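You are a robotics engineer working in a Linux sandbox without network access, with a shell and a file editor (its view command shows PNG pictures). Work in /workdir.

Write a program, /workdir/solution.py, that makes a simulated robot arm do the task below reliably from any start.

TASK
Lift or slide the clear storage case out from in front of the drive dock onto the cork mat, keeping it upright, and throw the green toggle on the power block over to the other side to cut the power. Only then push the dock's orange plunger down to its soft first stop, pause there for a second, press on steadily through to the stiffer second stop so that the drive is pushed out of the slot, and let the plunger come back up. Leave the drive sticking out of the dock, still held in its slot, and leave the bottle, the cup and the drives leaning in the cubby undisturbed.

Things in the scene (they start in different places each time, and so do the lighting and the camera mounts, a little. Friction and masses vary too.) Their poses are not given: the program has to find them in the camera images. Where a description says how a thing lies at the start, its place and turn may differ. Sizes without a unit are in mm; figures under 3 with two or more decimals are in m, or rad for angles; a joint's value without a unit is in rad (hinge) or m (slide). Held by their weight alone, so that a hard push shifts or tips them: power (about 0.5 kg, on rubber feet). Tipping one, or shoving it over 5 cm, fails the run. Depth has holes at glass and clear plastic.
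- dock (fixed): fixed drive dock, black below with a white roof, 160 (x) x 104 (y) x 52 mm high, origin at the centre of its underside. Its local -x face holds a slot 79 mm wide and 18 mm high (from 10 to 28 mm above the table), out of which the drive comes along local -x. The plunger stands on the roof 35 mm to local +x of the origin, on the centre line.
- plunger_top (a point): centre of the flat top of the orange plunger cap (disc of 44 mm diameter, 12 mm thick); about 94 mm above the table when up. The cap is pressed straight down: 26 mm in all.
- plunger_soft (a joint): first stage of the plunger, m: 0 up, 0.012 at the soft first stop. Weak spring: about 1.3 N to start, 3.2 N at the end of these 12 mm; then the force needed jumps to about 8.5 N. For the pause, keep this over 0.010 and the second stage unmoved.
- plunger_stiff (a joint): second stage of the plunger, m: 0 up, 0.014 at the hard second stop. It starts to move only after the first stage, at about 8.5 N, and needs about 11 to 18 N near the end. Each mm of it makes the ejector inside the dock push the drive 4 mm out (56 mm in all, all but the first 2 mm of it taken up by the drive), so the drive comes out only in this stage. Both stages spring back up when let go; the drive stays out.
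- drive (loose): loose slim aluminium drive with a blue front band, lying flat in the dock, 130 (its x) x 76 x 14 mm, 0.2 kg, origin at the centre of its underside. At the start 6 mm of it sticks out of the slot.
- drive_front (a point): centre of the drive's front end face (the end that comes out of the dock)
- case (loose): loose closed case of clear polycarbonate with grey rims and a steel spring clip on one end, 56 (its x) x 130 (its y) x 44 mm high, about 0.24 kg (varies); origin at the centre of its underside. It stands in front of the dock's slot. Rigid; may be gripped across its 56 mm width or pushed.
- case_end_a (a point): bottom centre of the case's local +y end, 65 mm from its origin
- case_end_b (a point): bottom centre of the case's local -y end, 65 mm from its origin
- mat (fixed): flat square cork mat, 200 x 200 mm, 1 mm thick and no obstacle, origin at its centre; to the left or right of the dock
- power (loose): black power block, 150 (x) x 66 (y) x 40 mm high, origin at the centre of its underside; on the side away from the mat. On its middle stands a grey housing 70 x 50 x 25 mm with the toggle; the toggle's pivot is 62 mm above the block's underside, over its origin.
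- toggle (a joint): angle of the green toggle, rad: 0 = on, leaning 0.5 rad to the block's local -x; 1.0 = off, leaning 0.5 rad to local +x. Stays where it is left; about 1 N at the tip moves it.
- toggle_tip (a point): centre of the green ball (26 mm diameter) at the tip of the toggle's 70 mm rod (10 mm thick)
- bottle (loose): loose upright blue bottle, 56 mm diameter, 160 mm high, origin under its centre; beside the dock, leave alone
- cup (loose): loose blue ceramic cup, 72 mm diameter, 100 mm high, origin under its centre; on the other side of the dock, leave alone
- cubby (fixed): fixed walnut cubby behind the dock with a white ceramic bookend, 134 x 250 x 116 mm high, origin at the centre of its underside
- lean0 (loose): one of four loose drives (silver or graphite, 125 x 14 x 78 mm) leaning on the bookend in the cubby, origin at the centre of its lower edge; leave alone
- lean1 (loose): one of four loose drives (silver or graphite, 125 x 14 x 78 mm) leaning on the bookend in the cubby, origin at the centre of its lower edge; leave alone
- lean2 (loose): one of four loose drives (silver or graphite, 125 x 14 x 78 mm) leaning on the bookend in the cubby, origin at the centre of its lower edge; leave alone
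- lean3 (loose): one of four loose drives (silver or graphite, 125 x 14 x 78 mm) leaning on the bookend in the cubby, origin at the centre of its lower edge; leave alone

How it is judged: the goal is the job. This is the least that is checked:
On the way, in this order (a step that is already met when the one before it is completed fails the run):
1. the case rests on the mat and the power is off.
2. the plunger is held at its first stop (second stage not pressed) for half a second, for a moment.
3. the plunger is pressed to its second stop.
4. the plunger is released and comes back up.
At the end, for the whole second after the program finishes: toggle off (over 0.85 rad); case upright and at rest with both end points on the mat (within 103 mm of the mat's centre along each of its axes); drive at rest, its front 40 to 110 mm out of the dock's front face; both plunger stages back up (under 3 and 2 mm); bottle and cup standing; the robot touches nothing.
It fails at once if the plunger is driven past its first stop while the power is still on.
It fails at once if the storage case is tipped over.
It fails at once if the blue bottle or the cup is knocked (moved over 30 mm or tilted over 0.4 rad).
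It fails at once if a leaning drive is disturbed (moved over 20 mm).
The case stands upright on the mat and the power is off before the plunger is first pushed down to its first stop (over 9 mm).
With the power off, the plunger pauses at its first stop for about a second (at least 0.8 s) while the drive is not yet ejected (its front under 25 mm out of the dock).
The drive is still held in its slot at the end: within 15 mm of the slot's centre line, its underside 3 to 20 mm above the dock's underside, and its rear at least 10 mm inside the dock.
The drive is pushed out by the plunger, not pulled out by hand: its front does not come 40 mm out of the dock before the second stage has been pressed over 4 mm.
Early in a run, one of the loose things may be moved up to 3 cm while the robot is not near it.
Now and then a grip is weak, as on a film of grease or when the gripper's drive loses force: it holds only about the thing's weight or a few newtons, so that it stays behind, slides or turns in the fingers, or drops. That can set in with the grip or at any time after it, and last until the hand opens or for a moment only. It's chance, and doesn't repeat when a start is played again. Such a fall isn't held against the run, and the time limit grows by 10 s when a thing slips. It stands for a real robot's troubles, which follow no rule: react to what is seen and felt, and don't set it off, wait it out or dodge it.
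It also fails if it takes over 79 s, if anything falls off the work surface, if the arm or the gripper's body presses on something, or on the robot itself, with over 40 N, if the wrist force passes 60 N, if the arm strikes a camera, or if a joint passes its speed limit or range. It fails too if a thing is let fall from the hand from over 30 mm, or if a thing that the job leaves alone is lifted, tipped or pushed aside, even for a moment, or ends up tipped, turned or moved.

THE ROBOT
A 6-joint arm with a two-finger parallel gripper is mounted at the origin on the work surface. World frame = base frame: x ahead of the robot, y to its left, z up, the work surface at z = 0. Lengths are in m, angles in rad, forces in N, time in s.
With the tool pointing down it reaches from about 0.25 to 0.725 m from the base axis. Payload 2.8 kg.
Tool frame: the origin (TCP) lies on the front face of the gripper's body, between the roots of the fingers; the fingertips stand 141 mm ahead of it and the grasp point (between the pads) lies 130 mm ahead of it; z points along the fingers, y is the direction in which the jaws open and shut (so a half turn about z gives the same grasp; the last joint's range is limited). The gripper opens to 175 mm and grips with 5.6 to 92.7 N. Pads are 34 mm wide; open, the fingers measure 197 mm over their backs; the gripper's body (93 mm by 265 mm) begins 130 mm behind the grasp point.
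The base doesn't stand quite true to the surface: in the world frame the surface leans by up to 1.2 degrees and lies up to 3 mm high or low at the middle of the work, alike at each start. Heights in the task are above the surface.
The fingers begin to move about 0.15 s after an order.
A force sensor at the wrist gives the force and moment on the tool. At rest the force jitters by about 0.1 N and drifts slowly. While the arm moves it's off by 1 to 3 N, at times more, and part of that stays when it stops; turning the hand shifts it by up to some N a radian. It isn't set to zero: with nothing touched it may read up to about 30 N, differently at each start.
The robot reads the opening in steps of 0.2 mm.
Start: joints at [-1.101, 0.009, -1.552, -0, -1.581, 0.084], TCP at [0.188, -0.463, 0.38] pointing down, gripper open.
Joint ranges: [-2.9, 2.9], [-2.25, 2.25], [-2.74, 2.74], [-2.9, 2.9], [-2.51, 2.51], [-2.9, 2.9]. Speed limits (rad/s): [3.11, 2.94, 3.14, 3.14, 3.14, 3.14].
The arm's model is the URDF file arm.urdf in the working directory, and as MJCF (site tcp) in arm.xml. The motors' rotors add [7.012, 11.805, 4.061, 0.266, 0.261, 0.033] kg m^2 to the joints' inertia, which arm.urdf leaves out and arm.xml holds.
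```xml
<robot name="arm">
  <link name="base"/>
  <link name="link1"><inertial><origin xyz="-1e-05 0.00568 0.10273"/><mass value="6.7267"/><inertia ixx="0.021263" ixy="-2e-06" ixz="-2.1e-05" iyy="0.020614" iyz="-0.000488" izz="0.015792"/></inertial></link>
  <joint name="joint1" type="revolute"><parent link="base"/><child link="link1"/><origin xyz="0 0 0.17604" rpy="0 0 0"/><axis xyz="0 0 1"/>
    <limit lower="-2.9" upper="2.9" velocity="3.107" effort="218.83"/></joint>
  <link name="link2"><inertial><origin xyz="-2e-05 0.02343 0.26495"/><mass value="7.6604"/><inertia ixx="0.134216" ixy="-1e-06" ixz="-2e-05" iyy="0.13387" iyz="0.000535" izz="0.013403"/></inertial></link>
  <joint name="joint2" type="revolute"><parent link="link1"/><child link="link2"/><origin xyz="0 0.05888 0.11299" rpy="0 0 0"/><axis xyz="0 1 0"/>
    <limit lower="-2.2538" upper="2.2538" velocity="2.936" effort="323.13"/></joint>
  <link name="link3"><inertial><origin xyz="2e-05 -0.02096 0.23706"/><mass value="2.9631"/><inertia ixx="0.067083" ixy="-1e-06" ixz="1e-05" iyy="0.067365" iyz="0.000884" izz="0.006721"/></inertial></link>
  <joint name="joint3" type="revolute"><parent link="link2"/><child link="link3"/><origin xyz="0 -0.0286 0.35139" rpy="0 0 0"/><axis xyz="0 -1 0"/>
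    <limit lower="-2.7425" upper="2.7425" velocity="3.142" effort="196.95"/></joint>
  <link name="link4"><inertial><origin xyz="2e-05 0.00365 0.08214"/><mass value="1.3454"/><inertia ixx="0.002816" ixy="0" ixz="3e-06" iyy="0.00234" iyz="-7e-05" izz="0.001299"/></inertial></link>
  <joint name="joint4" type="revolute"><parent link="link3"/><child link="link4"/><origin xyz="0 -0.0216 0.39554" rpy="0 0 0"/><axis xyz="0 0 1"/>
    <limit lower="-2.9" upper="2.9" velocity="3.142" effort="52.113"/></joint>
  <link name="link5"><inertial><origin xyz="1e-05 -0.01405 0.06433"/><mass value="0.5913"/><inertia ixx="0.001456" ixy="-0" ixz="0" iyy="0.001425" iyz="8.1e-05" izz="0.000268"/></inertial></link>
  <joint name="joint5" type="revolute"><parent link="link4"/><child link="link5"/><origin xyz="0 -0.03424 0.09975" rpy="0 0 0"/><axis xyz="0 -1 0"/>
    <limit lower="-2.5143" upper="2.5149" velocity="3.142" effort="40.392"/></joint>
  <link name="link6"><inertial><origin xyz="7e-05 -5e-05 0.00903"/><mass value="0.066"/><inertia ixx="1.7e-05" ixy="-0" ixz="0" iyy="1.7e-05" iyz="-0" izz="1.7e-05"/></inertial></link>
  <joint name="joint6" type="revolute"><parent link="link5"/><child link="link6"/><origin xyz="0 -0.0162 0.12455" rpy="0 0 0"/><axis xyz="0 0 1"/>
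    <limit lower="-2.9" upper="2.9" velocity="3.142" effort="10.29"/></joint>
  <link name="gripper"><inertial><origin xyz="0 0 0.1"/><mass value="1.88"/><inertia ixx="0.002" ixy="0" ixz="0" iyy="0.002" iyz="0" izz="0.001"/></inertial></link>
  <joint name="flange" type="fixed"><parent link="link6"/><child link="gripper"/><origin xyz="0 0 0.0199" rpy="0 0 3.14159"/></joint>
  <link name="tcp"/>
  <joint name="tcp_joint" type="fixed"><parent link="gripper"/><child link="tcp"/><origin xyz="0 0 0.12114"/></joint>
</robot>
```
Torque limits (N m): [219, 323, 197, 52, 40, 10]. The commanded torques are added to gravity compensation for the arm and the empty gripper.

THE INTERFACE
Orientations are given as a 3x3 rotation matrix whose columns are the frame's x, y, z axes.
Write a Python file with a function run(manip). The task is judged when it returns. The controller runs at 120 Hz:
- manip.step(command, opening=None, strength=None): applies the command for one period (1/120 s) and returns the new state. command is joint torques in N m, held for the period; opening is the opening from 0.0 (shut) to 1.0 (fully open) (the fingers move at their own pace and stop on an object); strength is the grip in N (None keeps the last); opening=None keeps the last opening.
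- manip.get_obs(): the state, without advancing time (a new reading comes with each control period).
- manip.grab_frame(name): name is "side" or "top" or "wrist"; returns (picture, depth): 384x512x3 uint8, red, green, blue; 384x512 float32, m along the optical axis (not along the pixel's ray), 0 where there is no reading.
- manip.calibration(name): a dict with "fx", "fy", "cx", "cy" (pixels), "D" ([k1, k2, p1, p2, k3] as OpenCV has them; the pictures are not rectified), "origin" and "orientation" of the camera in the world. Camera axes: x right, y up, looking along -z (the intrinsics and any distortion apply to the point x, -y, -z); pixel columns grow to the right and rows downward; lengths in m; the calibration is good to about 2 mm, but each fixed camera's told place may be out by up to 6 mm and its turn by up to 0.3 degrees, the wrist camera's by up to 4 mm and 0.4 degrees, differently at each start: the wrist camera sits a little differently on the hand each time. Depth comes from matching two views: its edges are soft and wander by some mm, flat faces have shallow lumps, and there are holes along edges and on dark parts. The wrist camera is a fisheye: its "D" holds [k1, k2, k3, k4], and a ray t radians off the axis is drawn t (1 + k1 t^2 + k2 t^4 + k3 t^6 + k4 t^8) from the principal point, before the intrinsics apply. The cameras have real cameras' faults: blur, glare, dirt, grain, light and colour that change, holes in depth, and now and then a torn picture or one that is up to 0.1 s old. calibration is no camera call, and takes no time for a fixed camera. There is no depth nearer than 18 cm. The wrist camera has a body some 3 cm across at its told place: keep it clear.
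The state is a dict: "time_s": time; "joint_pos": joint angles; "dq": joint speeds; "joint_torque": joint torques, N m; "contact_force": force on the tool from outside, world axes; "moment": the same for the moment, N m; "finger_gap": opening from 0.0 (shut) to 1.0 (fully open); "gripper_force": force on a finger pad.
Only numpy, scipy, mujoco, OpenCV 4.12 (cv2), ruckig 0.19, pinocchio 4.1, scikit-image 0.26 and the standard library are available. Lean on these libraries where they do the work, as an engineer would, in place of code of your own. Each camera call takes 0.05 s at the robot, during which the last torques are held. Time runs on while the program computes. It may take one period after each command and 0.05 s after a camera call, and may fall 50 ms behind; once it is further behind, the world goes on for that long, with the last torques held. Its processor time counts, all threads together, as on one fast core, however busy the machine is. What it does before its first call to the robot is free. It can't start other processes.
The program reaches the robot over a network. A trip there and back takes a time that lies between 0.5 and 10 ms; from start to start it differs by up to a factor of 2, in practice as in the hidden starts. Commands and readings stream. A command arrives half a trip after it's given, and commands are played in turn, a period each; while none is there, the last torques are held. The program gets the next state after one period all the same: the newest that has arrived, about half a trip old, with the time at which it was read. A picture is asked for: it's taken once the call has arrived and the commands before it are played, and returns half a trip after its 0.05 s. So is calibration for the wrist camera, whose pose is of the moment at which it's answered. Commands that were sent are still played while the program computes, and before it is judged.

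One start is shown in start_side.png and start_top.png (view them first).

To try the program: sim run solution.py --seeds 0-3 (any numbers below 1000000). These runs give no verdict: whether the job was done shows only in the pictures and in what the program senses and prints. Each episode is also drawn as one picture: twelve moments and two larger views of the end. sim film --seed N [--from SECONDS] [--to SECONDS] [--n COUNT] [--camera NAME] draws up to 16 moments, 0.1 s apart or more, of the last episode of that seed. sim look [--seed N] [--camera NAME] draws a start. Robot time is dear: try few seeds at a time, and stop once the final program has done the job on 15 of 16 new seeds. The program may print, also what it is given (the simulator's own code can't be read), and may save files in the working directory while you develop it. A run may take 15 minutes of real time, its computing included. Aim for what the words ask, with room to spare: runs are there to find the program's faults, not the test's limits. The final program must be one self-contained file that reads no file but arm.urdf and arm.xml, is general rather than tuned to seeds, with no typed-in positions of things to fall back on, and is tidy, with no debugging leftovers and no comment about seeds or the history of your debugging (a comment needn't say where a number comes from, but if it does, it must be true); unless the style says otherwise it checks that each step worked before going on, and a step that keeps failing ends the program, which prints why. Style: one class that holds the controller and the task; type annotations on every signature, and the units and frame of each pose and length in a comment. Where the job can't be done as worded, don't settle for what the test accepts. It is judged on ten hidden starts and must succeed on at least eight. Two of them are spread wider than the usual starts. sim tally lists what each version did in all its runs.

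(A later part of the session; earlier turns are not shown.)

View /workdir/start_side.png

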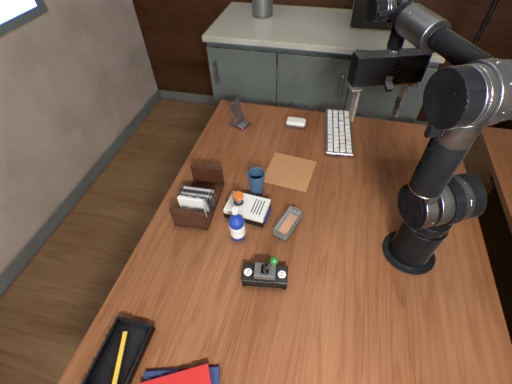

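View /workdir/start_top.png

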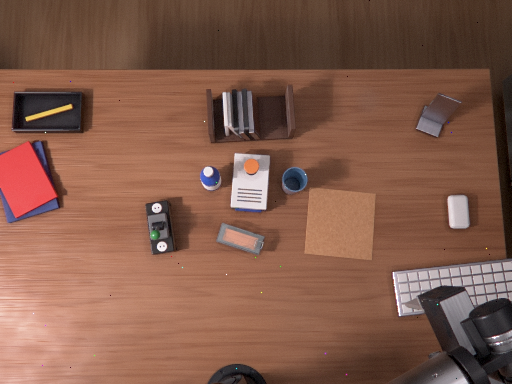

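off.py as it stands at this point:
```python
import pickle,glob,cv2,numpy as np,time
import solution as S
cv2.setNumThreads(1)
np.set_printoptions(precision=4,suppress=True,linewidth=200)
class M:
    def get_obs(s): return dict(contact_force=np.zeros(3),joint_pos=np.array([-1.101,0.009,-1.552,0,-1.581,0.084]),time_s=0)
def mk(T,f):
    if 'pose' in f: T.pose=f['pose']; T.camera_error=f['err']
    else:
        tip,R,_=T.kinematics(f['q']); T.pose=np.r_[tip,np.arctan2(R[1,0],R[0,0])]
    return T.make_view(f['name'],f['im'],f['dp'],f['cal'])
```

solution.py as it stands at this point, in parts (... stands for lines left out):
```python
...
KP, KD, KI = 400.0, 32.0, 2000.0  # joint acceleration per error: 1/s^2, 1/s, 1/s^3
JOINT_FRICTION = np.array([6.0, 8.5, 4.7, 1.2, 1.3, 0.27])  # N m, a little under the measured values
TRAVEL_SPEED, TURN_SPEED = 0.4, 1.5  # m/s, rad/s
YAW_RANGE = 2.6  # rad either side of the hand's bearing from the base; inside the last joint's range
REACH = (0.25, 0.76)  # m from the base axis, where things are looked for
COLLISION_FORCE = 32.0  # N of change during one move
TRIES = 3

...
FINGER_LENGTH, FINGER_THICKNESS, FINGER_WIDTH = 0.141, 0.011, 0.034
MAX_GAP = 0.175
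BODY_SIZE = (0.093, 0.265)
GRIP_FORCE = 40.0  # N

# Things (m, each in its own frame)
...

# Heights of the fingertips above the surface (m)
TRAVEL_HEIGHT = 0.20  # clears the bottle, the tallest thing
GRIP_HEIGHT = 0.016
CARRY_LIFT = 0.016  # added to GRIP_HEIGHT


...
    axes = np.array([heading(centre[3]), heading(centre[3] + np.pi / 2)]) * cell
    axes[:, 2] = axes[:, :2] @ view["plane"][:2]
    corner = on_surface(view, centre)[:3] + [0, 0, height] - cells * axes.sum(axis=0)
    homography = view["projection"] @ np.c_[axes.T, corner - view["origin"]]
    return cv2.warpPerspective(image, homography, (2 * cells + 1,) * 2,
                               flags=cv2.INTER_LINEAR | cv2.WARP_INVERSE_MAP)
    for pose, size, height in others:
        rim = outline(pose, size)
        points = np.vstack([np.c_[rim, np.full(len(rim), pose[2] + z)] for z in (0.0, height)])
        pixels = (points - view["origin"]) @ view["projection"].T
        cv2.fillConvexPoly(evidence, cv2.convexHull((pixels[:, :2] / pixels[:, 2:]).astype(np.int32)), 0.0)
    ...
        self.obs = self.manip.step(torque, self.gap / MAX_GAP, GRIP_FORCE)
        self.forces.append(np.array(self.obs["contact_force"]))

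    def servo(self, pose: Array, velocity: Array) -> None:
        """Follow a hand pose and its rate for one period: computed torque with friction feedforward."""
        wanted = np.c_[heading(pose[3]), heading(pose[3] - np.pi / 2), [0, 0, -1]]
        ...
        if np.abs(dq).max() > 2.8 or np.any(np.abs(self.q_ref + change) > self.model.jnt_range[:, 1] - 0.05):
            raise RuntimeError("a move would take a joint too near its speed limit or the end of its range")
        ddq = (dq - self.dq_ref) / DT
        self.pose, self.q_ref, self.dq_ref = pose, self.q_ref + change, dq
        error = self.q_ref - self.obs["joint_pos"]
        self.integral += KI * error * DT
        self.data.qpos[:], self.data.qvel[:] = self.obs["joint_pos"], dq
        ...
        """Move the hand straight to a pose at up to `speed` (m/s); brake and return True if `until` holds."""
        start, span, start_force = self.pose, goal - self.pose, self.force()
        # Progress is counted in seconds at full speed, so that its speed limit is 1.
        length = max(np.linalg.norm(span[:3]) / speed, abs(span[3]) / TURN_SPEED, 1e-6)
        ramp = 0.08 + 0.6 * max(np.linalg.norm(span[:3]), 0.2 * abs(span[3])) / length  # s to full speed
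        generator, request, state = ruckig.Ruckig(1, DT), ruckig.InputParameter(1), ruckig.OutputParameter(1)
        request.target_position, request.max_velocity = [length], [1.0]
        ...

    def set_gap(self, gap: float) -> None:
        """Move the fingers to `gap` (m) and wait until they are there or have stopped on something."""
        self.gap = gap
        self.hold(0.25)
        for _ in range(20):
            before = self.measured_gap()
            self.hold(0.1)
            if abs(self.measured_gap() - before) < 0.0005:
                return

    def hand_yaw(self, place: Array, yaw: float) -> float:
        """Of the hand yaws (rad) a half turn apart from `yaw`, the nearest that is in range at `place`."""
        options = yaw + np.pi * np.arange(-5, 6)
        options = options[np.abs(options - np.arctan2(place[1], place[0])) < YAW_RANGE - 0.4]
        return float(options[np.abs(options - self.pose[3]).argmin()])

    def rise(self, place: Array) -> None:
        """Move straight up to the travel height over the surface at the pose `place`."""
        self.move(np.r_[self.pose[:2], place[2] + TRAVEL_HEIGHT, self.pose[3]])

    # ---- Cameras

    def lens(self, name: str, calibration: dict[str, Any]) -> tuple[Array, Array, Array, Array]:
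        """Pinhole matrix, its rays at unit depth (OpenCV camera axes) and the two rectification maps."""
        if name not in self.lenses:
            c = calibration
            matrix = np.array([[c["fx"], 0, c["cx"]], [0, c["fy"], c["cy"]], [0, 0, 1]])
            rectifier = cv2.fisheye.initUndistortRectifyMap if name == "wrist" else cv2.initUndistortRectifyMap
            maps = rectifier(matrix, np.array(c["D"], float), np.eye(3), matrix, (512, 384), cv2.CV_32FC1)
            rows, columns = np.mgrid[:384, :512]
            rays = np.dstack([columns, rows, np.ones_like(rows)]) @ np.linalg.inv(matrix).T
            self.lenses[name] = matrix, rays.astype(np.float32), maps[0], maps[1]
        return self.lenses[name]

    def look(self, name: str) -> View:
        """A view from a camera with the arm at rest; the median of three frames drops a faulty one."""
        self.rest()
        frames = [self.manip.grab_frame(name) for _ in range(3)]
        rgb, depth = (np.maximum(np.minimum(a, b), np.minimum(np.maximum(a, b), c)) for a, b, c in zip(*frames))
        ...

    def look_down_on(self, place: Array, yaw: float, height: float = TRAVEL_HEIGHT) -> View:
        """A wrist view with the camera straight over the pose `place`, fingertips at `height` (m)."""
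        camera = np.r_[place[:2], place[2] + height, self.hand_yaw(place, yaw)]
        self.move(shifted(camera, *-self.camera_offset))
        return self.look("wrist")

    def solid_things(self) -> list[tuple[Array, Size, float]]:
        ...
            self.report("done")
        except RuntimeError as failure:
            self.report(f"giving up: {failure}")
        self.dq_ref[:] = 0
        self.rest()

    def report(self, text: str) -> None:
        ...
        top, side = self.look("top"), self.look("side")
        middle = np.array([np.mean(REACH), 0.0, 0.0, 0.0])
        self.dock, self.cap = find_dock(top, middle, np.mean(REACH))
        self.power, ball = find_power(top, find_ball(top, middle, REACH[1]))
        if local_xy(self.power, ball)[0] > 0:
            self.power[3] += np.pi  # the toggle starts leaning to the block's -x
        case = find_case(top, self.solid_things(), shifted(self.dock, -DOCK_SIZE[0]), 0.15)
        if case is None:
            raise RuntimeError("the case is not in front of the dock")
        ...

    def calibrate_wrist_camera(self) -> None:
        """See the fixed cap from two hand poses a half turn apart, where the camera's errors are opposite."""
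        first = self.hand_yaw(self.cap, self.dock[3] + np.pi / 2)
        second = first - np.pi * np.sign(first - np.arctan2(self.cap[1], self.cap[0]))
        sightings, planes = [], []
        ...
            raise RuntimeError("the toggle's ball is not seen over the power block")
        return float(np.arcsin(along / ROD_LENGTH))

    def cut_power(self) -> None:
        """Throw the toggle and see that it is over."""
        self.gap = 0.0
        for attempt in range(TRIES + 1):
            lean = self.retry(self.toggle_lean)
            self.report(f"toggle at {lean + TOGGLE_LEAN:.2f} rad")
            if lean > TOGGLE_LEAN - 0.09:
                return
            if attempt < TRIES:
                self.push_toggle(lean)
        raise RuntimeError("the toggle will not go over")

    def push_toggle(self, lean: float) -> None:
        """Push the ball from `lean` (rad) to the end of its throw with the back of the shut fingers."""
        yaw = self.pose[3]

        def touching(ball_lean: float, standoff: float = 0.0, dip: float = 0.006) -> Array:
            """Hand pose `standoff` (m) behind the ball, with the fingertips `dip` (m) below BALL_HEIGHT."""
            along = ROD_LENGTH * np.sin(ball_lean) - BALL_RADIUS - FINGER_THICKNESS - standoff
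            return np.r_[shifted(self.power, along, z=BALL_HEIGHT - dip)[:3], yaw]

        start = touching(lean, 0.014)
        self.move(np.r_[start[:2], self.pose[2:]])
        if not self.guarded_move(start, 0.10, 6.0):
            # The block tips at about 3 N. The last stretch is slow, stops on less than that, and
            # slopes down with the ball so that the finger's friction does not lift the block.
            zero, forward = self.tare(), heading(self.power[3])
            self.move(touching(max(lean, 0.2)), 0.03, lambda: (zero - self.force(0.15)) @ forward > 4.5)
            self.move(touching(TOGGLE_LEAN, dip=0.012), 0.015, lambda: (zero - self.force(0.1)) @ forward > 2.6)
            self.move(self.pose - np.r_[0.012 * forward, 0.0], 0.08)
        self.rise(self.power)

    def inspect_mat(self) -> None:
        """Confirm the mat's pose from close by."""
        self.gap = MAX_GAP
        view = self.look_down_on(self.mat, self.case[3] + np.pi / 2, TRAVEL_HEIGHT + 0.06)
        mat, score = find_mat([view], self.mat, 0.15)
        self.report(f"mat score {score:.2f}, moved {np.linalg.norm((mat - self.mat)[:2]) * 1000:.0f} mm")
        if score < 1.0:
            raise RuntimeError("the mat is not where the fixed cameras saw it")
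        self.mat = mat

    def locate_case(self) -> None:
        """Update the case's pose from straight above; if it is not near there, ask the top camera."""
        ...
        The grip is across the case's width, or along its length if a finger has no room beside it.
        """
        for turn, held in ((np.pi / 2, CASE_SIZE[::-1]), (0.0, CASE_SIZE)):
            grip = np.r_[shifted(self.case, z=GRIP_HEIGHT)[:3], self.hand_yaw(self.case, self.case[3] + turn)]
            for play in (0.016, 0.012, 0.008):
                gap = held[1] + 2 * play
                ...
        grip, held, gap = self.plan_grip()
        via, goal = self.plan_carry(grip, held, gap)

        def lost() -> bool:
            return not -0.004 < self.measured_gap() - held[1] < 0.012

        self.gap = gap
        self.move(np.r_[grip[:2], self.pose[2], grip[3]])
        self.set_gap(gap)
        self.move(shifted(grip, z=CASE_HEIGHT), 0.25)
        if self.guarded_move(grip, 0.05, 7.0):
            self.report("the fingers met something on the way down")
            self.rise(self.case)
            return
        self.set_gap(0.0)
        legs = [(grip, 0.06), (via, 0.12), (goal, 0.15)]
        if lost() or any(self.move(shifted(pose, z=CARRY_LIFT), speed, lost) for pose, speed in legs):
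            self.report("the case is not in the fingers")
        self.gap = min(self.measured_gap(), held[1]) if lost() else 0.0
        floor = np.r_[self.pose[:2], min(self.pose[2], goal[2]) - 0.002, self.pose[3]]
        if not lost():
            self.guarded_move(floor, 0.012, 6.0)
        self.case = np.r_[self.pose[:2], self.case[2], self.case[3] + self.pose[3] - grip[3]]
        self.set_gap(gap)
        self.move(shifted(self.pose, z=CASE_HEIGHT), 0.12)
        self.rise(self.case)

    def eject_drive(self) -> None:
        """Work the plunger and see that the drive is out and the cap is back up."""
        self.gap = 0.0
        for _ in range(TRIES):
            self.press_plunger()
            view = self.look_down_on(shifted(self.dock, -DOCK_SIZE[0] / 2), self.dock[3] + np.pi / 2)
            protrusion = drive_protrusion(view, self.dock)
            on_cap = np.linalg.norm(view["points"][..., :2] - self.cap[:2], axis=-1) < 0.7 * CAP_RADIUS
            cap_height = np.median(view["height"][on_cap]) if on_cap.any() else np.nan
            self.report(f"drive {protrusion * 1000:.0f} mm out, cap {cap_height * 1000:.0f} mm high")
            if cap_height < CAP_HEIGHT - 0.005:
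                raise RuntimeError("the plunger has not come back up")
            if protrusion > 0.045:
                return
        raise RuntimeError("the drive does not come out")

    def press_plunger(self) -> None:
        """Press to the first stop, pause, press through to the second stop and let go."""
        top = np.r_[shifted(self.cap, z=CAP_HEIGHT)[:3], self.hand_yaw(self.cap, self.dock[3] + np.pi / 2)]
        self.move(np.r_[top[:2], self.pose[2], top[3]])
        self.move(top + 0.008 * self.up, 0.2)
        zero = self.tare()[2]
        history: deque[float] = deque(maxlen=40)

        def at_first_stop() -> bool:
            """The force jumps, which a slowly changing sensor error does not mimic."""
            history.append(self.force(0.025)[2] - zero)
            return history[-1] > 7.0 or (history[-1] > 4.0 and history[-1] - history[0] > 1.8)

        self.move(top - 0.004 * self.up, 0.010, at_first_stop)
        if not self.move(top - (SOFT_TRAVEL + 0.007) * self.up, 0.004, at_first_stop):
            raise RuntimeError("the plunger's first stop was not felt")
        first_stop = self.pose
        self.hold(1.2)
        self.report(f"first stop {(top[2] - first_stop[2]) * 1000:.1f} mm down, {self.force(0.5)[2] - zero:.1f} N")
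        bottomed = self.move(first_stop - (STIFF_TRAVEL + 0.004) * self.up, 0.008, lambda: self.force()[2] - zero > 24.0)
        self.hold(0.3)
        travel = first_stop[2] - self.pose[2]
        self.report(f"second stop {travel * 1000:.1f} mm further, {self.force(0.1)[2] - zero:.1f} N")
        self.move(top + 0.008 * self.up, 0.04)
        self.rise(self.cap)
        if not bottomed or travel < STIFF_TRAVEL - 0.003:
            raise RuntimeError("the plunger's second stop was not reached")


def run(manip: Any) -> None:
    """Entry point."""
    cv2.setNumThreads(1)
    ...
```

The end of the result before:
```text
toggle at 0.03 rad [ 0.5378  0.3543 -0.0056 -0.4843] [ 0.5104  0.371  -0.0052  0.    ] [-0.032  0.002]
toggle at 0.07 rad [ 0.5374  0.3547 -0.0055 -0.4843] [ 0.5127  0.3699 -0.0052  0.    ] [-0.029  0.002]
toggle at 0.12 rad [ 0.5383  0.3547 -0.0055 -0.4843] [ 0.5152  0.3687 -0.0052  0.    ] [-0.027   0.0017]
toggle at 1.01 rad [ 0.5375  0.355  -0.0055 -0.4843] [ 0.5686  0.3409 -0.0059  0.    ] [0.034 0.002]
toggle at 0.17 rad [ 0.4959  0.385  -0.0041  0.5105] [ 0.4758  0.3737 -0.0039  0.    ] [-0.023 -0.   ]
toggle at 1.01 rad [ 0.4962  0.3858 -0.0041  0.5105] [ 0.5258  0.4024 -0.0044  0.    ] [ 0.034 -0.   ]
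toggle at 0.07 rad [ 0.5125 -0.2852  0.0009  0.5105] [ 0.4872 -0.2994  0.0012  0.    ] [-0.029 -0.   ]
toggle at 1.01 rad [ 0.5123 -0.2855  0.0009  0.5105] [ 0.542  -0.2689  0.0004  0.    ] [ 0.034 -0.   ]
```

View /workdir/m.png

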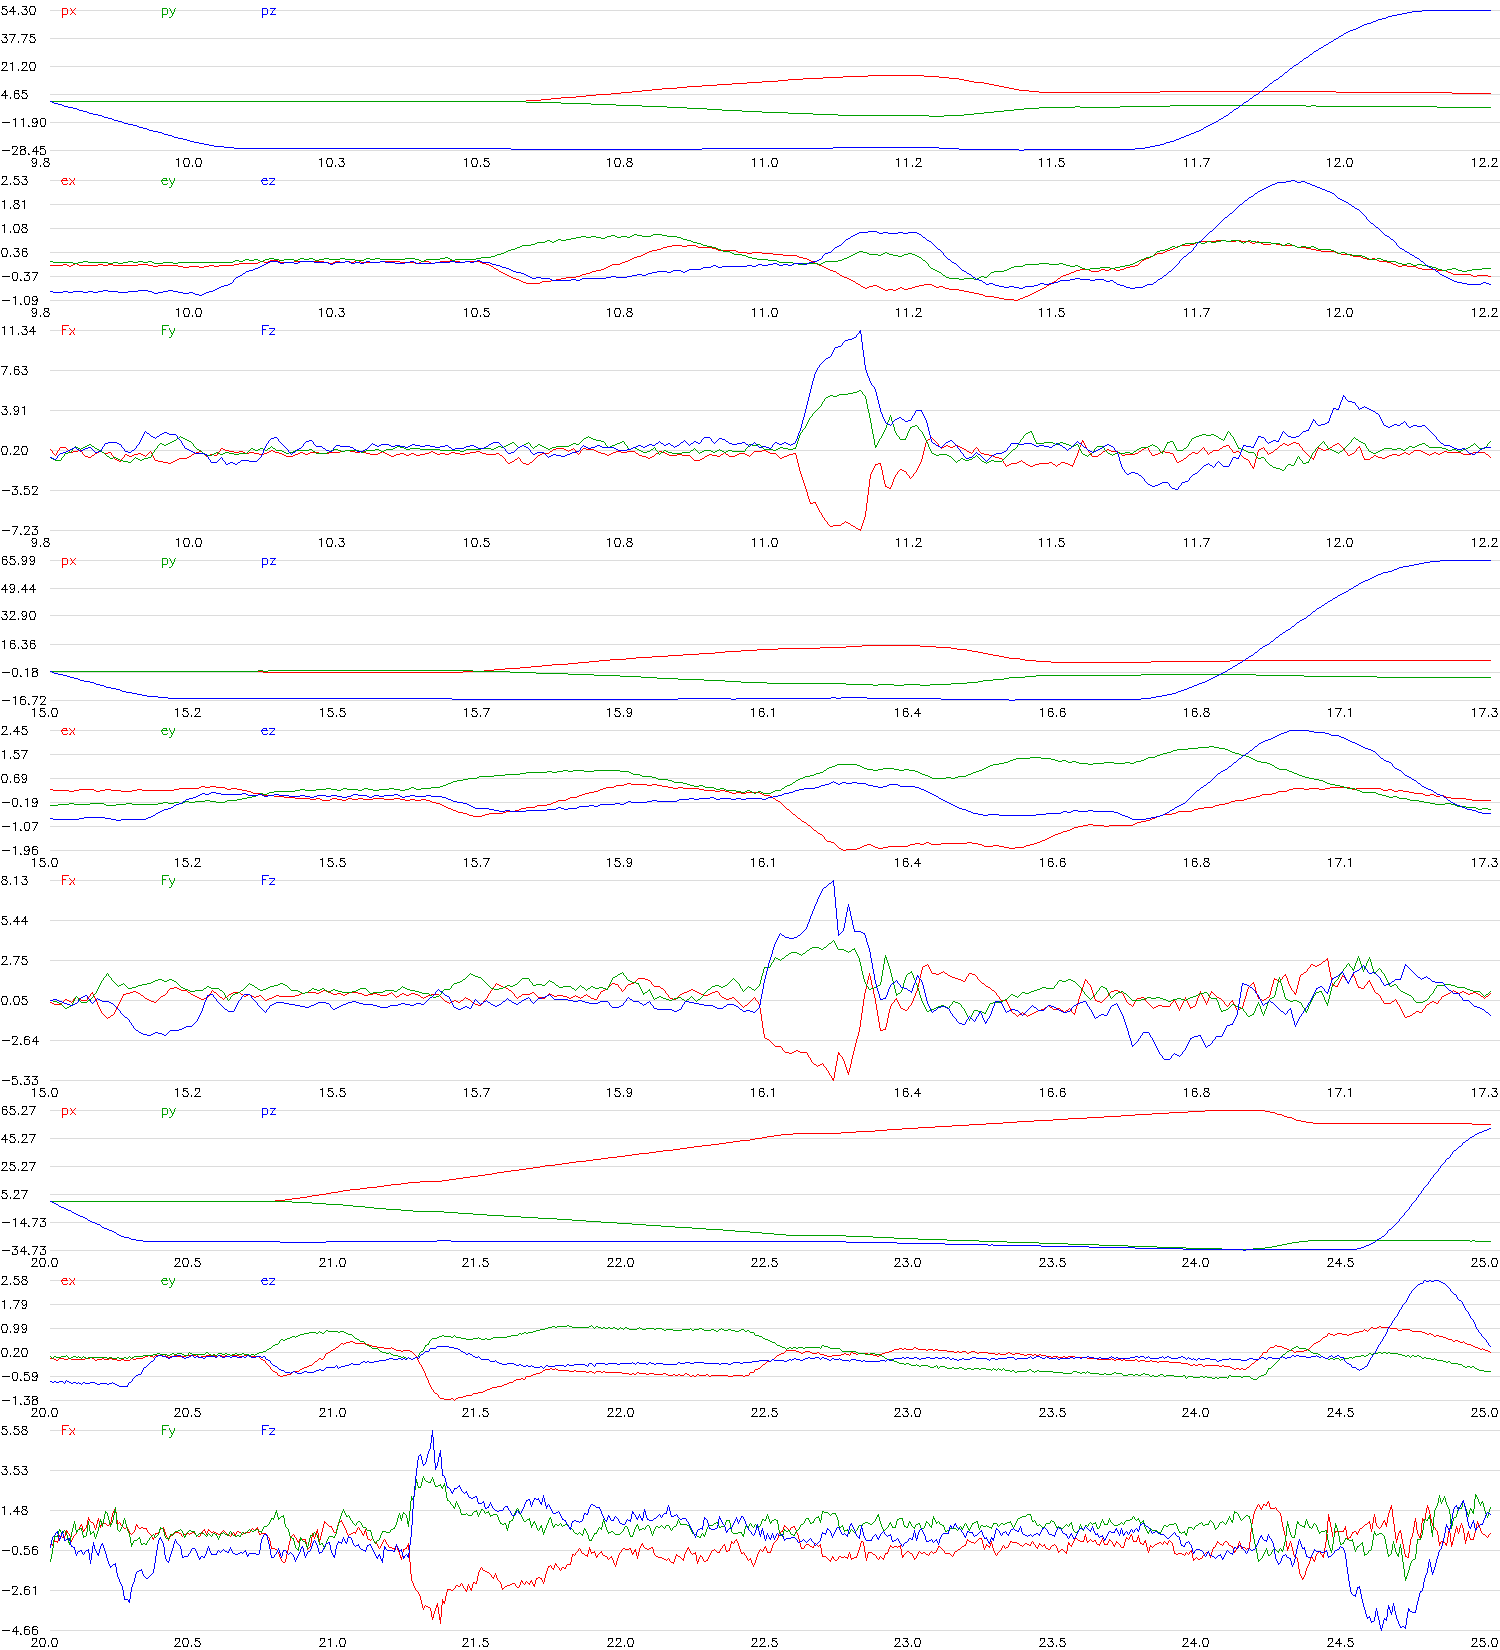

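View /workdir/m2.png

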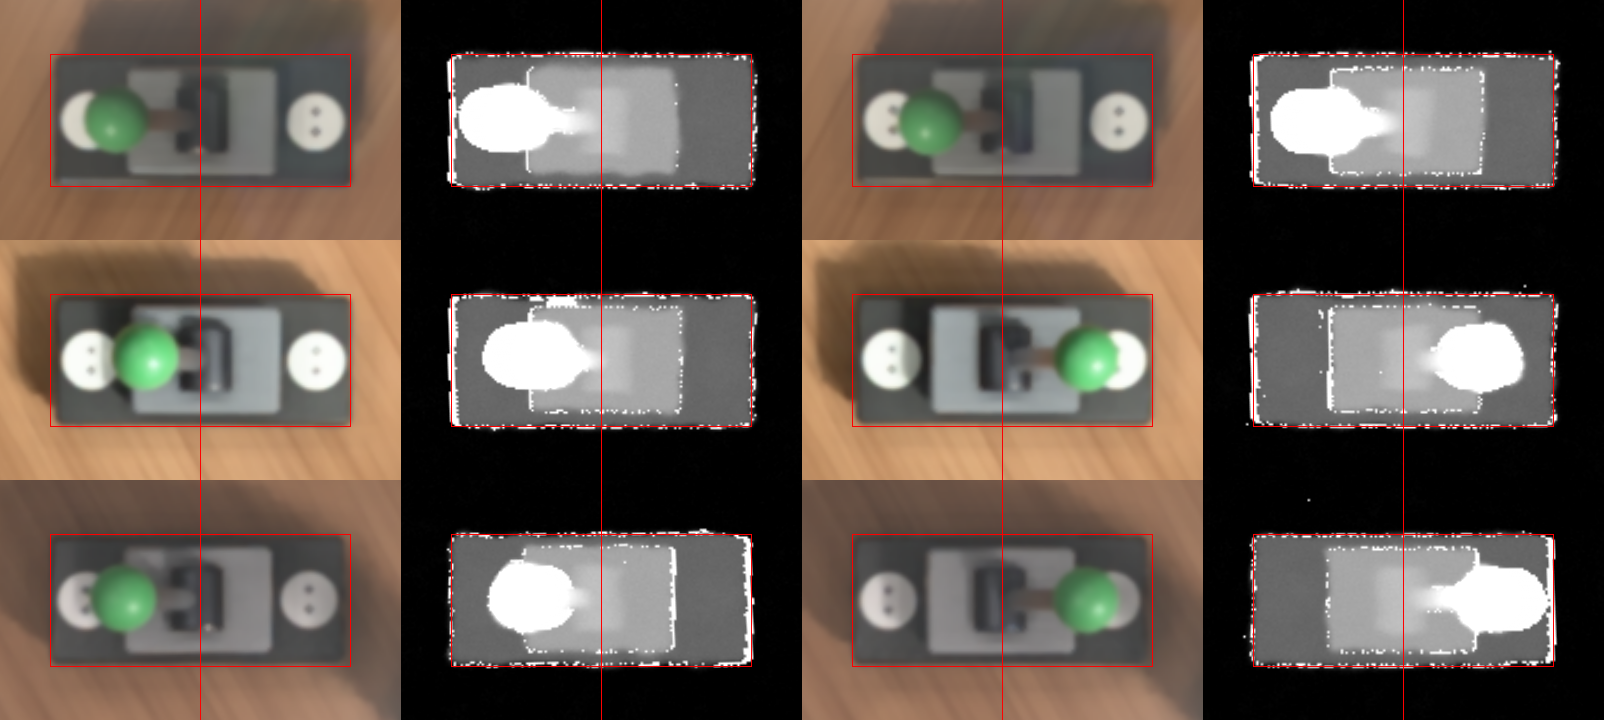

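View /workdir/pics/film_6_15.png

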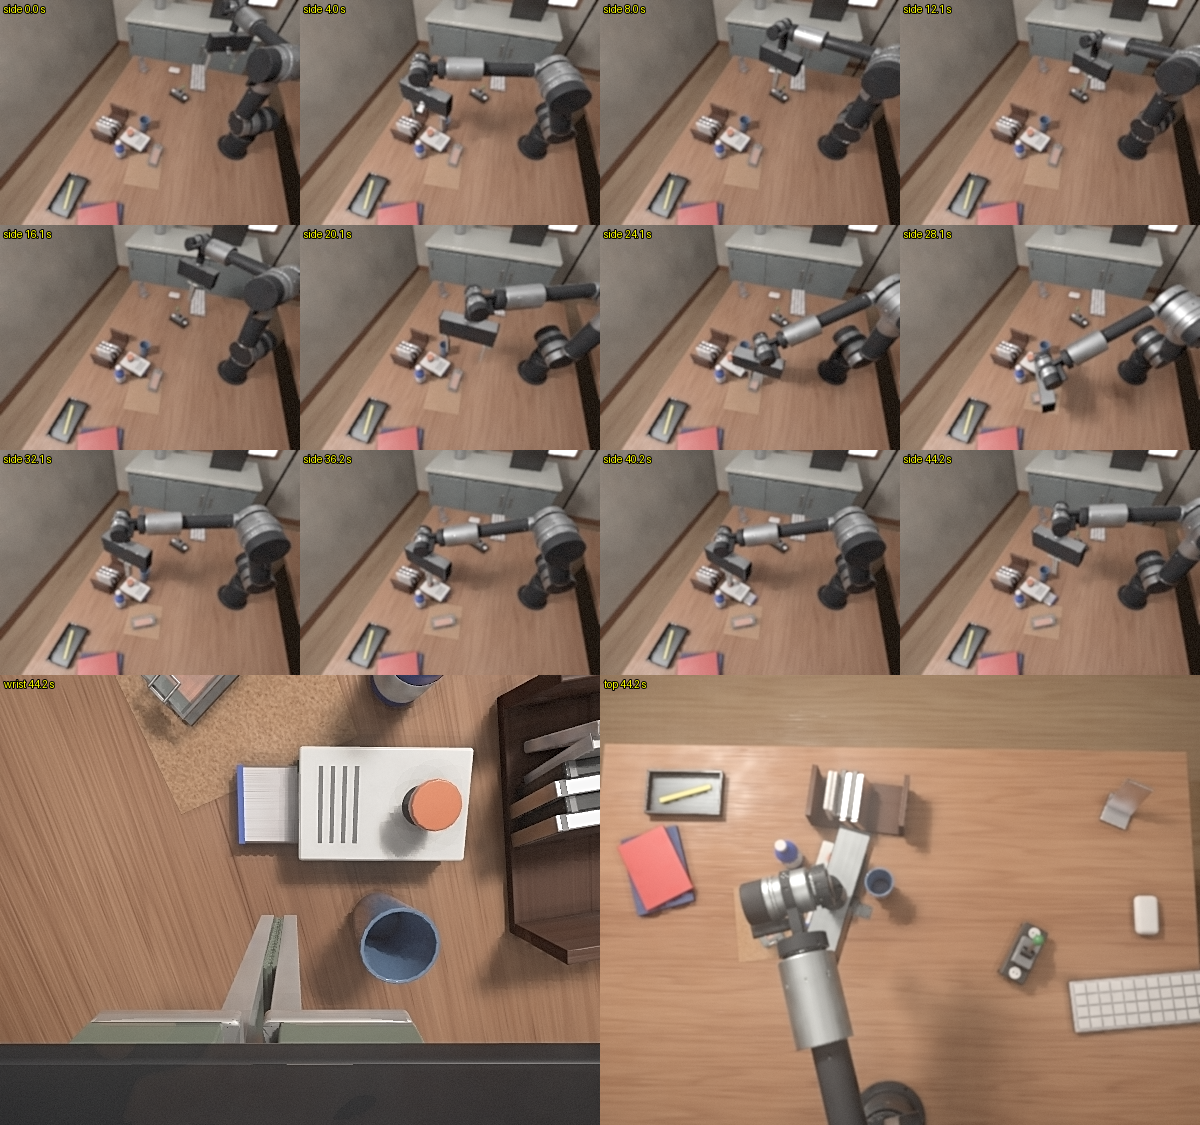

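```bash
cd /workdir; python - <<'EOF'
s=open('solution.py').read()
def rep(a,b):
    global s
    assert s.count(a)==1,a
    s=s.replace(a,b)
def between(a,b,new):
    global s
    i=s.index(a); j=s.index(b,i); s=s[:i]+new+s[j:]

rep('''YAW_RANGE = 2.6''','''JOINT_SPEED = 2.2  # rad/s
YAW_RANGE = 2.6''')
rep("COLLISION_FORCE = 32.0","COLLISION_FORCE = 38.0")
rep("GRIP_FORCE = 40.0  # N","GRIP_FORCE = 16.0  # N: ample for the case, and lets it yield if it is pressed on the table")
rep("GRIP_HEIGHT = 0.016","GRIP_HEIGHT = 0.012")
rep("CARRY_LIFT = 0.016","CARRY_LIFT = 0.014")
between("    def servo(","        ddq = (dq",'''    def follow(self, q: Array, pose: Array, velocity: Array) -> tuple[Array, Array]:
        """One Newton step from joint angles q (rad) towards a hand pose, and the joint speeds for its rate."""
        wanted = np.c_[heading(pose[3]), heading(pose[3] - np.pi / 2), [0, 0, -1]]
        tip, rotation, jacobian = self.kinematics(q)
        error = np.r_[pose[:3] - tip, Rotation.from_matrix(wanted @ rotation.T).as_rotvec()]
        change, dq = np.linalg.solve(jacobian, np.c_[error, np.r_[velocity[:3], 0, 0, velocity[3]]]).T
        return q + change, dq

    def shortest_duration(self, goal: Array, speed: float) -> float:
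        """Time (s) to a hand pose in a straight line at `speed` (m/s), or slower if turning or a joint needs it."""
        span, q = goal - self.pose, self.q_ref
        duration = max(np.linalg.norm(span[:3]) / speed, abs(span[3]) / TURN_SPEED, 1e-6)
        for share in np.linspace(0, 1, 2 + int(np.linalg.norm(span * [20, 20, 20, 4]))):
            q, dq = self.follow(q, self.pose + share * span, span)
            duration = max(duration, np.abs(dq).max() / JOINT_SPEED)
            if np.any(np.abs(q) > self.model.jnt_range[:, 1] - 0.05) or q[2] > -0.3:  # or a straight elbow
                raise RuntimeError("a move would take the hand out of reach")
        return duration

    def servo(self, pose: Array, velocity: Array) -> None:
        """Follow a hand pose and its rate for one period: computed torque with friction feedforward."""
        self.q_ref, dq = self.follow(self.q_ref, pose, velocity)
''')
rep("        self.pose, self.q_ref, self.dq_ref = pose, self.q_ref + change, dq\n","        self.pose, self.dq_ref = pose, dq\n")
rep("        length = max(np.linalg.norm(span[:3]) / speed, abs(span[3]) / TURN_SPEED, 1e-6)\n","        length = self.shortest_duration(goal, speed)\n")
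rep("        self.dq_ref[:] = 0\n        self.rest()","        self.rest()")
between("    def hand_yaw(","    def rise(",'''    def hand_over(self, place: Array, yaw: float, height: float, aim: Array | None = None) -> Array:
        """Hand pose at `height` (m) over the pose `place`, at `yaw` (rad) or a half turn from it.

        `aim` is the point (m, in the hand pose's frame) to bring over the place; by default the
        fingertips. Of the poses well within reach, the one that needs the least turning is taken.
        """
        offset = np.zeros(2) if aim is None else -aim
        poses = np.array([shifted(np.r_[place[:2], place[2] + height, yaw + turns * np.pi], *offset)
                          for turns in range(-5, 6)])
        poses = poses[np.abs(poses[:, 3] - np.arctan2(poses[:, 1], poses[:, 0])) < YAW_RANGE - 0.2]
        strain = np.maximum(np.abs(np.hypot(poses[:, 0], poses[:, 1]) - 0.5) - 0.19, 0)
        return poses[np.argmin(np.abs(poses[:, 3] - self.pose[3]) + 300 * strain)]

''')
rep('''        camera = np.r_[place[:2], place[2] + height, self.hand_yaw(place, yaw)]
        self.move(shifted(camera, *-self.camera_offset))
''','''        self.move(self.hand_over(place, yaw, height, self.camera_offset))
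''')
rep("first = self.hand_yaw(self.cap, self.dock[3] + np.pi / 2)","first = self.hand_over(self.cap, self.dock[3] + np.pi / 2, TRAVEL_HEIGHT)[3]")
rep("grip = np.r_[shifted(self.case, z=GRIP_HEIGHT)[:3], self.hand_yaw(self.case, self.case[3] + turn)]","grip = self.hand_over(self.case, self.case[3] + turn, GRIP_HEIGHT)")
rep('''        self.power, ball = find_power(top, find_ball(top, middle, REACH[1]))
        if local_xy(self.power, ball)[0] > 0:
            self.power[3] += np.pi  # the toggle starts leaning to the block's -x
''','''        self.power, _ = find_power(top, find_ball(top, middle, REACH[1]))
''')
between("    def cut_power(","    def inspect_mat(",'''    def cut_power(self) -> None:
        """Throw the toggle and see that it is over."""
        self.gap = 0.0
        lean = self.retry(self.toggle_lean)
        if lean > 0:  # the toggle starts leaning to the block's -x, which tells the block's ends apart
            self.power, lean = shifted(self.power, yaw=np.pi), -lean
        for _ in range(TRIES):
            self.push_toggle(lean)
            before, lean = lean, self.retry(self.toggle_lean)
            self.report(f"toggle pushed from {before + TOGGLE_LEAN:.2f} to {lean + TOGGLE_LEAN:.2f} rad")
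            if lean > TOGGLE_LEAN - 0.09:
                return
        raise RuntimeError("the toggle will not go over")

    def push_toggle(self, lean: float) -> None:
        """Push the ball from `lean` (rad) to the end of its throw with the back of the shut fingers.

        The fingers climb with the ball at first, as their friction would jam a level push, and sink
        with it at the end, so as not to lift the block.
        """
        ball_x = ROD_LENGTH * np.sin([-0.1, 0.2, TOGGLE_LEAN])  # m along the block, at the path's corners
        dips = np.array([0.006, 0.006, 0.012])  # m of the fingertips below BALL_HEIGHT there
        limits = [6.0, 4.5, 2.6]  # N on the way there; the block tips at about 3 N once the toggle is over
        yaw = self.pose[3]

        def behind_ball(x: float) -> Array:
            """Hand pose that touches the ball when that is `x` (m) along the block."""
            height = BALL_HEIGHT - np.interp(x, ball_x, dips) - 0.9 * max(ball_x[0] - x, 0)
            return np.r_[shifted(self.power, x - BALL_RADIUS - FINGER_THICKNESS, z=height)[:3], yaw]

        start_x = ROD_LENGTH * np.sin(lean) - 0.014
        start = behind_ball(start_x)
        self.move(np.r_[start[:2], self.pose[2:]])
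        if not self.guarded_move(start, 0.12, 7.0):
            zero, forward = self.tare(), heading(self.power[3])
            for x, speed, limit in zip(ball_x, (0.04, 0.03, 0.018), limits):
                if x > start_x and self.move(behind_ball(x), speed, lambda: (zero - self.force(0.1)) @ forward > limit):
                    break
            self.move(self.pose - np.r_[0.012 * forward, 0.0], 0.08)
        self.rise(self.power)

''')
between("        def lost() -> bool:","    def eject_drive(",'''        self.gap = gap
        self.move(np.r_[grip[:2], self.pose[2], grip[3]])
        self.set_gap(gap)
        self.move(shifted(grip, z=CASE_HEIGHT), 0.25)
        if self.guarded_move(grip, 0.05, 7.0):
            self.report("the fingers met something on the way down")
            self.rise(self.case)
            return
        zero = self.tare()
        self.set_gap(0.0)

        def lost() -> bool:
            return not -0.004 < self.measured_gap() - held[1] < 0.012

        def lost_or_dragging() -> bool:
            return lost() or np.linalg.norm(self.force(0.06) - zero) > 14.0

        if not lost():
            self.move(shifted(grip, z=CARRY_LIFT), 0.06)
        if lost() or any(self.move(shifted(pose, z=CARRY_LIFT), 0.15, lost_or_dragging) for pose in (via, goal)):
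            self.report("the case is not in the fingers" if lost() else "the case drags")
        if not lost():
            floor = shifted(self.pose, z=-CARRY_LIFT - 0.002)
            self.move(floor, 0.012, lambda: self.force()[2] - zero[2] > 5.0)
        self.case = np.r_[self.pose[:2], self.case[2], self.case[3] + self.pose[3] - grip[3]]
        self.set_gap(gap)
        self.move(shifted(self.pose, z=CASE_HEIGHT), 0.12)
        self.rise(self.case)

''')
between("    def eject_drive(","def run(manip",'''    def eject_drive(self) -> None:
        """Work the plunger and see that the drive is out and the cap is back up."""
        self.gap = 0.0
        for _ in range(TRIES):
            bottomed = self.press_plunger()
            view = self.look_down_on(shifted(self.dock, -DOCK_SIZE[0] / 2), self.dock[3] + np.pi / 2)
            protrusion = drive_protrusion(view, self.dock)
            on_cap = np.linalg.norm(view["points"][..., :2] - self.cap[:2], axis=-1) < 0.7 * CAP_RADIUS
            cap_height = np.median(view["height"][on_cap]) if on_cap.any() else np.nan
            self.report(f"drive {protrusion * 1000:.0f} mm out, cap {cap_height * 1000:.0f} mm high")
            if bottomed and protrusion > 0.045 and cap_height > CAP_HEIGHT - 0.004:
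                return
        raise RuntimeError("the plunger does not go through its stroke, eject the drive and come back up")

    def press_plunger(self) -> bool:
        """Press to the first stop, pause, press on and let go; return whether the second stop was felt."""
        top = self.hand_over(self.cap, self.dock[3] + np.pi / 2, CAP_HEIGHT)
        self.move(np.r_[top[:2], self.pose[2], top[3]])
        self.move(top + 0.010 * self.up, 0.2)
        zero = self.tare()[2]
        history: deque[float] = deque(maxlen=40)  # N, over the last third of a second

        def at_first_stop() -> bool:
            """The force jumps, which a slowly changing sensor error does not mimic."""
            history.append(self.force(0.025)[2] - zero)
            return history[-1] > 7.0 or (history[-1] > 4.0 and history[-1] - history[0] > 1.8)

        bottomed = False
        self.move(top - 0.004 * self.up, 0.012, lambda: self.force()[2] - zero > 7.0)
        if self.move(top - (SOFT_TRAVEL + 0.008) * self.up, 0.004, at_first_stop):
            first_stop = self.pose
            self.hold(1.05)
            self.report(f"first stop {(top[2] - first_stop[2]) * 1000:.1f} mm down, {self.force(0.5)[2] - zero:.1f} N")
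            resisted = self.move(first_stop - (STIFF_TRAVEL + 0.005) * self.up, 0.008,
                                 lambda: self.force()[2] - zero > 24.0)
            self.hold(0.3)
            travel = first_stop[2] - self.pose[2]
            self.report(f"second stop {travel * 1000:.1f} mm further, {self.force(0.1)[2] - zero:.1f} N")
            bottomed = resisted and travel > STIFF_TRAVEL - 0.001
        self.move(top + 0.010 * self.up, 0.04)
        self.rise(self.cap)
        return bottomed


''')
open('solution.py','w').write(s)
EOF
cat > t3.py <<'EOF'
from off import *
import sys
fr=S.fit_rectangle; fb=S.find_blob; sc=[]
def FR(v,e,size,*a):
    r=fr(v,e,size,*a); sc.append(f"{ {S.DOCK_SIZE:'dock',S.CASE_SIZE:'case',S.POWER_SIZE:'pow'}[size]}={r[1]:.2f}"); return r
def FB(*a):
    r=fb(*a); sc.append(f"{'ball' if a[-1]==S.BALL_RADIUS else 'cap'}={r[1]:.0f}"); return r
S.fit_rectangle=FR; S.find_blob=FB
def masked(v,m):
    r=S.outline(m,(.23,.23)); p=(np.c_[r,np.zeros(len(r))]-v['origin'])@v['projection'].T; h=v['height'].copy(); cv2.fillConvexPoly(h,cv2.convexHull((p[:,:2]/p[:,2:]).astype(np.int32)),.05); return dict(v,height=h)
for fn in sys.argv[1:]:
    L,F,N=pickle.load(open(fn,'rb')); T=S.DockTask(M()); V=[mk(T,f) for f in F]; sc.clear(); print(fn)
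    it=iter(V[:2]); T.look=lambda n: next(it); T.report=lambda t:None; T.survey(); print('  top',*sc); sc.clear()
    d=N[-1][2]
    print('  top err',*[(k,((getattr(T,k)-d[k])[:2]*1000).round().tolist()) for k in ('dock','cap','power','mat')])
    print('  mat',[ (round(S.find_mat(vs,T.case,.5)[1],2),round(S.find_mat([masked(v,T.mat) for v in vs],T.case,.5)[1],2)) for vs in (V[:2],V[:1],V[1:2])])
    for v in V[2:4]: S.find_dock(v,d['dock'],.04)
    for t,text,dd in N:
        v=[v for v,f in zip(V,F) if f['t']<=t][-1]
        if text.startswith('toggle'): S.find_power(v,dd['power'])
        if text.startswith('case ends'): S.find_case(v,T.solid_things(),dd['case'],.15)
        if text.startswith('mat'): sc.append(f"mat={S.find_mat([v],dd['mat'],.15)[1]:.2f}/{S.find_mat([masked(v,d['mat'])],dd['mat'],.15)[1]:.2f}")
    print('  wrist',*sc)
EOF
OMP_NUM_THREADS=1 python t3.py data/run_*.pkl; cat solution.py devtail.py > dev.py; sim run dev.py --seeds 2,13,18,22
```

```text
data/run_1799218633_823.pkl
  top dock=0.71 cap=117 ball=50 ball=50 pow=0.79 case=0.80
  top err ('dock', [2.0, 1.0]) ('cap', [4.0, 1.0]) ('power', [-0.0, 0.0]) ('mat', [5.0, 0.0])
  mat [(3.1, 1.2), (3.1, 2.0), (3.21, 1.42)]
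  wrist dock=0.72 cap=109 dock=0.80 cap=112 ball=54 pow=0.93 ball=56 pow=0.92 mat=3.52/0.74 case=0.88 case=0.88
data/run_1799218815_23.pkl
  top dock=0.73 cap=131 ball=46 ball=46 pow=0.79 case=0.79
  top err ('dock', [-3.0, 3.0]) ('cap', [-0.0, 4.0]) ('power', [1.0, 2.0]) ('mat', [-1.0, 10.0])
  mat [(1.92, 1.66), (1.71, 1.66), (2.15, 1.68)]
  wrist dock=0.70 cap=107 dock=0.81 cap=127 ball=49 pow=0.92 ball=48 pow=0.92 mat=2.41/0.77 case=0.88 case=0.88
data/run_1799218817_961.pkl
  top dock=0.72 cap=100 ball=48 ball=48 pow=0.77 case=0.81
  top err ('dock', [-10.0, 1.0]) ('cap', [-7.0, -1.0]) ('power', [-7.0, -3.0]) ('mat', [0.0, 0.0])
  mat [(2.0, 1.35), (2.15, 1.76), (2.08, 1.63)]
  wrist dock=0.72 cap=128 dock=0.80 cap=130 ball=68 pow=0.92 ball=66 pow=0.92 mat=3.01/0.78 case=0.88 case=0.88
data/run_1799218822_117.pkl
  top dock=0.73 cap=124 ball=73 ball=73 pow=0.77 case=0.80
  top err ('dock', [4.0, 2.0]) ('cap', [6.0, 1.0]) ('power', [5.0, 4.0]) ('mat', [5.0, 1.0])
  mat [(3.55, 1.51), (3.37, 1.65), (3.79, 1.4)]
  wrist dock=0.78 cap=112 dock=0.82 cap=88 ball=54 pow=0.93 ball=51 pow=0.93 mat=3.26/0.81 case=0.88 case=0.89
data/run_1799218842_887.pkl
  top dock=0.76 cap=149 ball=39 ball=39 pow=0.65 case=0.81
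  top err ('dock', [4.0, 2.0]) ('cap', [6.0, 1.0]) ('power', [8.0, -3.0]) ('mat', [5.0, -0.0])
  mat [(3.08, 1.48), (3.17, 1.7), (3.02, 1.62)]
  wrist dock=0.70 cap=92 dock=0.78 cap=93 ball=44 pow=0.92 ball=44 pow=0.92 ball=45 pow=0.92 ball=41 pow=0.92 mat=2.73/0.74 case=0.88 case=0.89
seed 2: ran (45.46 s, 0.44 s of it while the program computed)
  peaks (forces smoothed over 0.04 s; joint_speed as a share of its limit): {'wrist_N': 27.12, 'joint_speed': 0.49}
  printed:
      0.6 s  survey: mat score 3.08
      6.2 s  wrist camera corrected by [-3.7 -1.3] mm
     16.1 s  toggle pushed from 0.03 to 1.01 rad
     18.6 s  mat score 2.72, moved 5 mm
     20.3 s  case ends -290 mm inside the mat, -33 mm from the drive's way
       grip [0.44  0.027 0.008 1.086] (0.13, 0.056) 0.088 via [0.362 0.047 0.008 1.086] goal [ 0.497 -0.309  0.006  1.086] mat [ 0.497 -0.309 -0.006 -0.092]
     32.5 s  case ends 40 mm inside the mat, 202 mm from the drive's way
     38.7 s  first stop 8.5 mm down, 5.8 N
     41.0 s  second stop 15.6 mm further, 27.0 N
     43.7 s  drive 60 mm out, cap 94 mm high
     43.7 s  done
    data/run_1799219203_129.pkl
seed 13: ran (47.82 s, 0.43 s of it while the program computed)
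  peaks (forces smoothed over 0.04 s; joint_speed as a share of its limit): {'wrist_N': 26.55, 'joint_speed': 0.49}
  printed:
      0.6 s  survey: mat score 3.09
      6.3 s  wrist camera corrected by [ 1.3 -3. ] mm
     15.9 s  toggle pushed from 0.15 to 1.01 rad
     18.7 s  mat score 3.65, moved 5 mm
     20.5 s  case ends -347 mm inside the mat, -37 mm from the drive's way
       grip [0.447 0.052 0.015 1.649] (0.13, 0.056) 0.088 via [0.368 0.063 0.015 1.649] goal [ 0.478 -0.329  0.014  1.649] mat [ 0.498 -0.327  0.002  0.113]
     32.9 s  case ends 35 mm inside the mat, 248 mm from the drive's way
     40.9 s  first stop 15.4 mm down, 5.5 N
     43.2 s  second stop 15.5 mm further, 26.2 N
     46.1 s  drive 61 mm out, cap 94 mm high
     46.1 s  done
    data/run_1799219211_436.pkl
seed 18: ran (46.36 s, 0.42 s of it while the program computed)
  peaks (forces smoothed over 0.04 s; joint_speed as a share of its limit): {'wrist_N': 26.86, 'joint_speed': 0.49}
  printed:
      0.6 s  survey: mat score 2.41
      6.1 s  wrist camera corrected by [-2.9 -0.8] mm
     16.7 s  toggle pushed from 0.01 to 1.01 rad
     19.0 s  mat score 2.38, moved 5 mm
     20.6 s  case ends -262 mm inside the mat, -36 mm from the drive's way
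       grip [ 0.432  0.004  0.012 -1.662] (0.13, 0.056) 0.088 via [ 0.413  0.009  0.012 -1.662] goal [ 0.476  0.319  0.012 -1.662] mat [ 0.476  0.319 -0.     0.223]
     32.1 s  case ends 38 mm inside the mat, 195 mm from the drive's way
     39.6 s  first stop 13.0 mm down, 5.3 N
     41.9 s  second stop 15.5 mm further, 26.5 N
     44.7 s  drive 61 mm out, cap 94 mm high
     44.7 s  done
    data/run_1799219213_697.pkl
seed 22: ran (43.28 s, 0.39 s of it while the program computed)
  peaks (forces smoothed over 0.04 s; joint_speed as a share of its limit): {'wrist_N': 26.72, 'joint_speed': 0.49}
  printed:
      0.6 s  survey: mat score 3.22
      6.0 s  wrist camera corrected by [-0.8 -1.1] mm
     15.7 s  toggle pushed from 0.10 to 0.99 rad
     18.1 s  mat score 2.51, moved 7 mm
     19.4 s  case ends -147 mm inside the mat, -35 mm from the drive's way
       grip [ 0.426 -0.111  0.01   1.335] (0.13, 0.056) 0.088 via [ 0.406 -0.113  0.01   1.335] goal [ 0.46  -0.294  0.009  1.335] mat [ 0.46  -0.294 -0.003  0.079]
     30.0 s  case ends 37 mm inside the mat, 74 mm from the drive's way
     36.5 s  first stop 10.3 mm down, 5.6 N
     38.8 s  second stop 15.5 mm further, 26.7 N
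     41.6 s  drive 60 mm out, cap 94 mm high
     41.6 s  done
    data/run_1799219204_19.pkl
seed 2 drawn, picture: /workdir/pics/film_10_2.png
seed 13 drawn, picture: /workdir/pics/film_10_13.png
seed 18 drawn, picture: /workdir/pics/film_10_18.png
seed 22 drawn, picture: /workdir/pics/film_10_22.png
4 run
```

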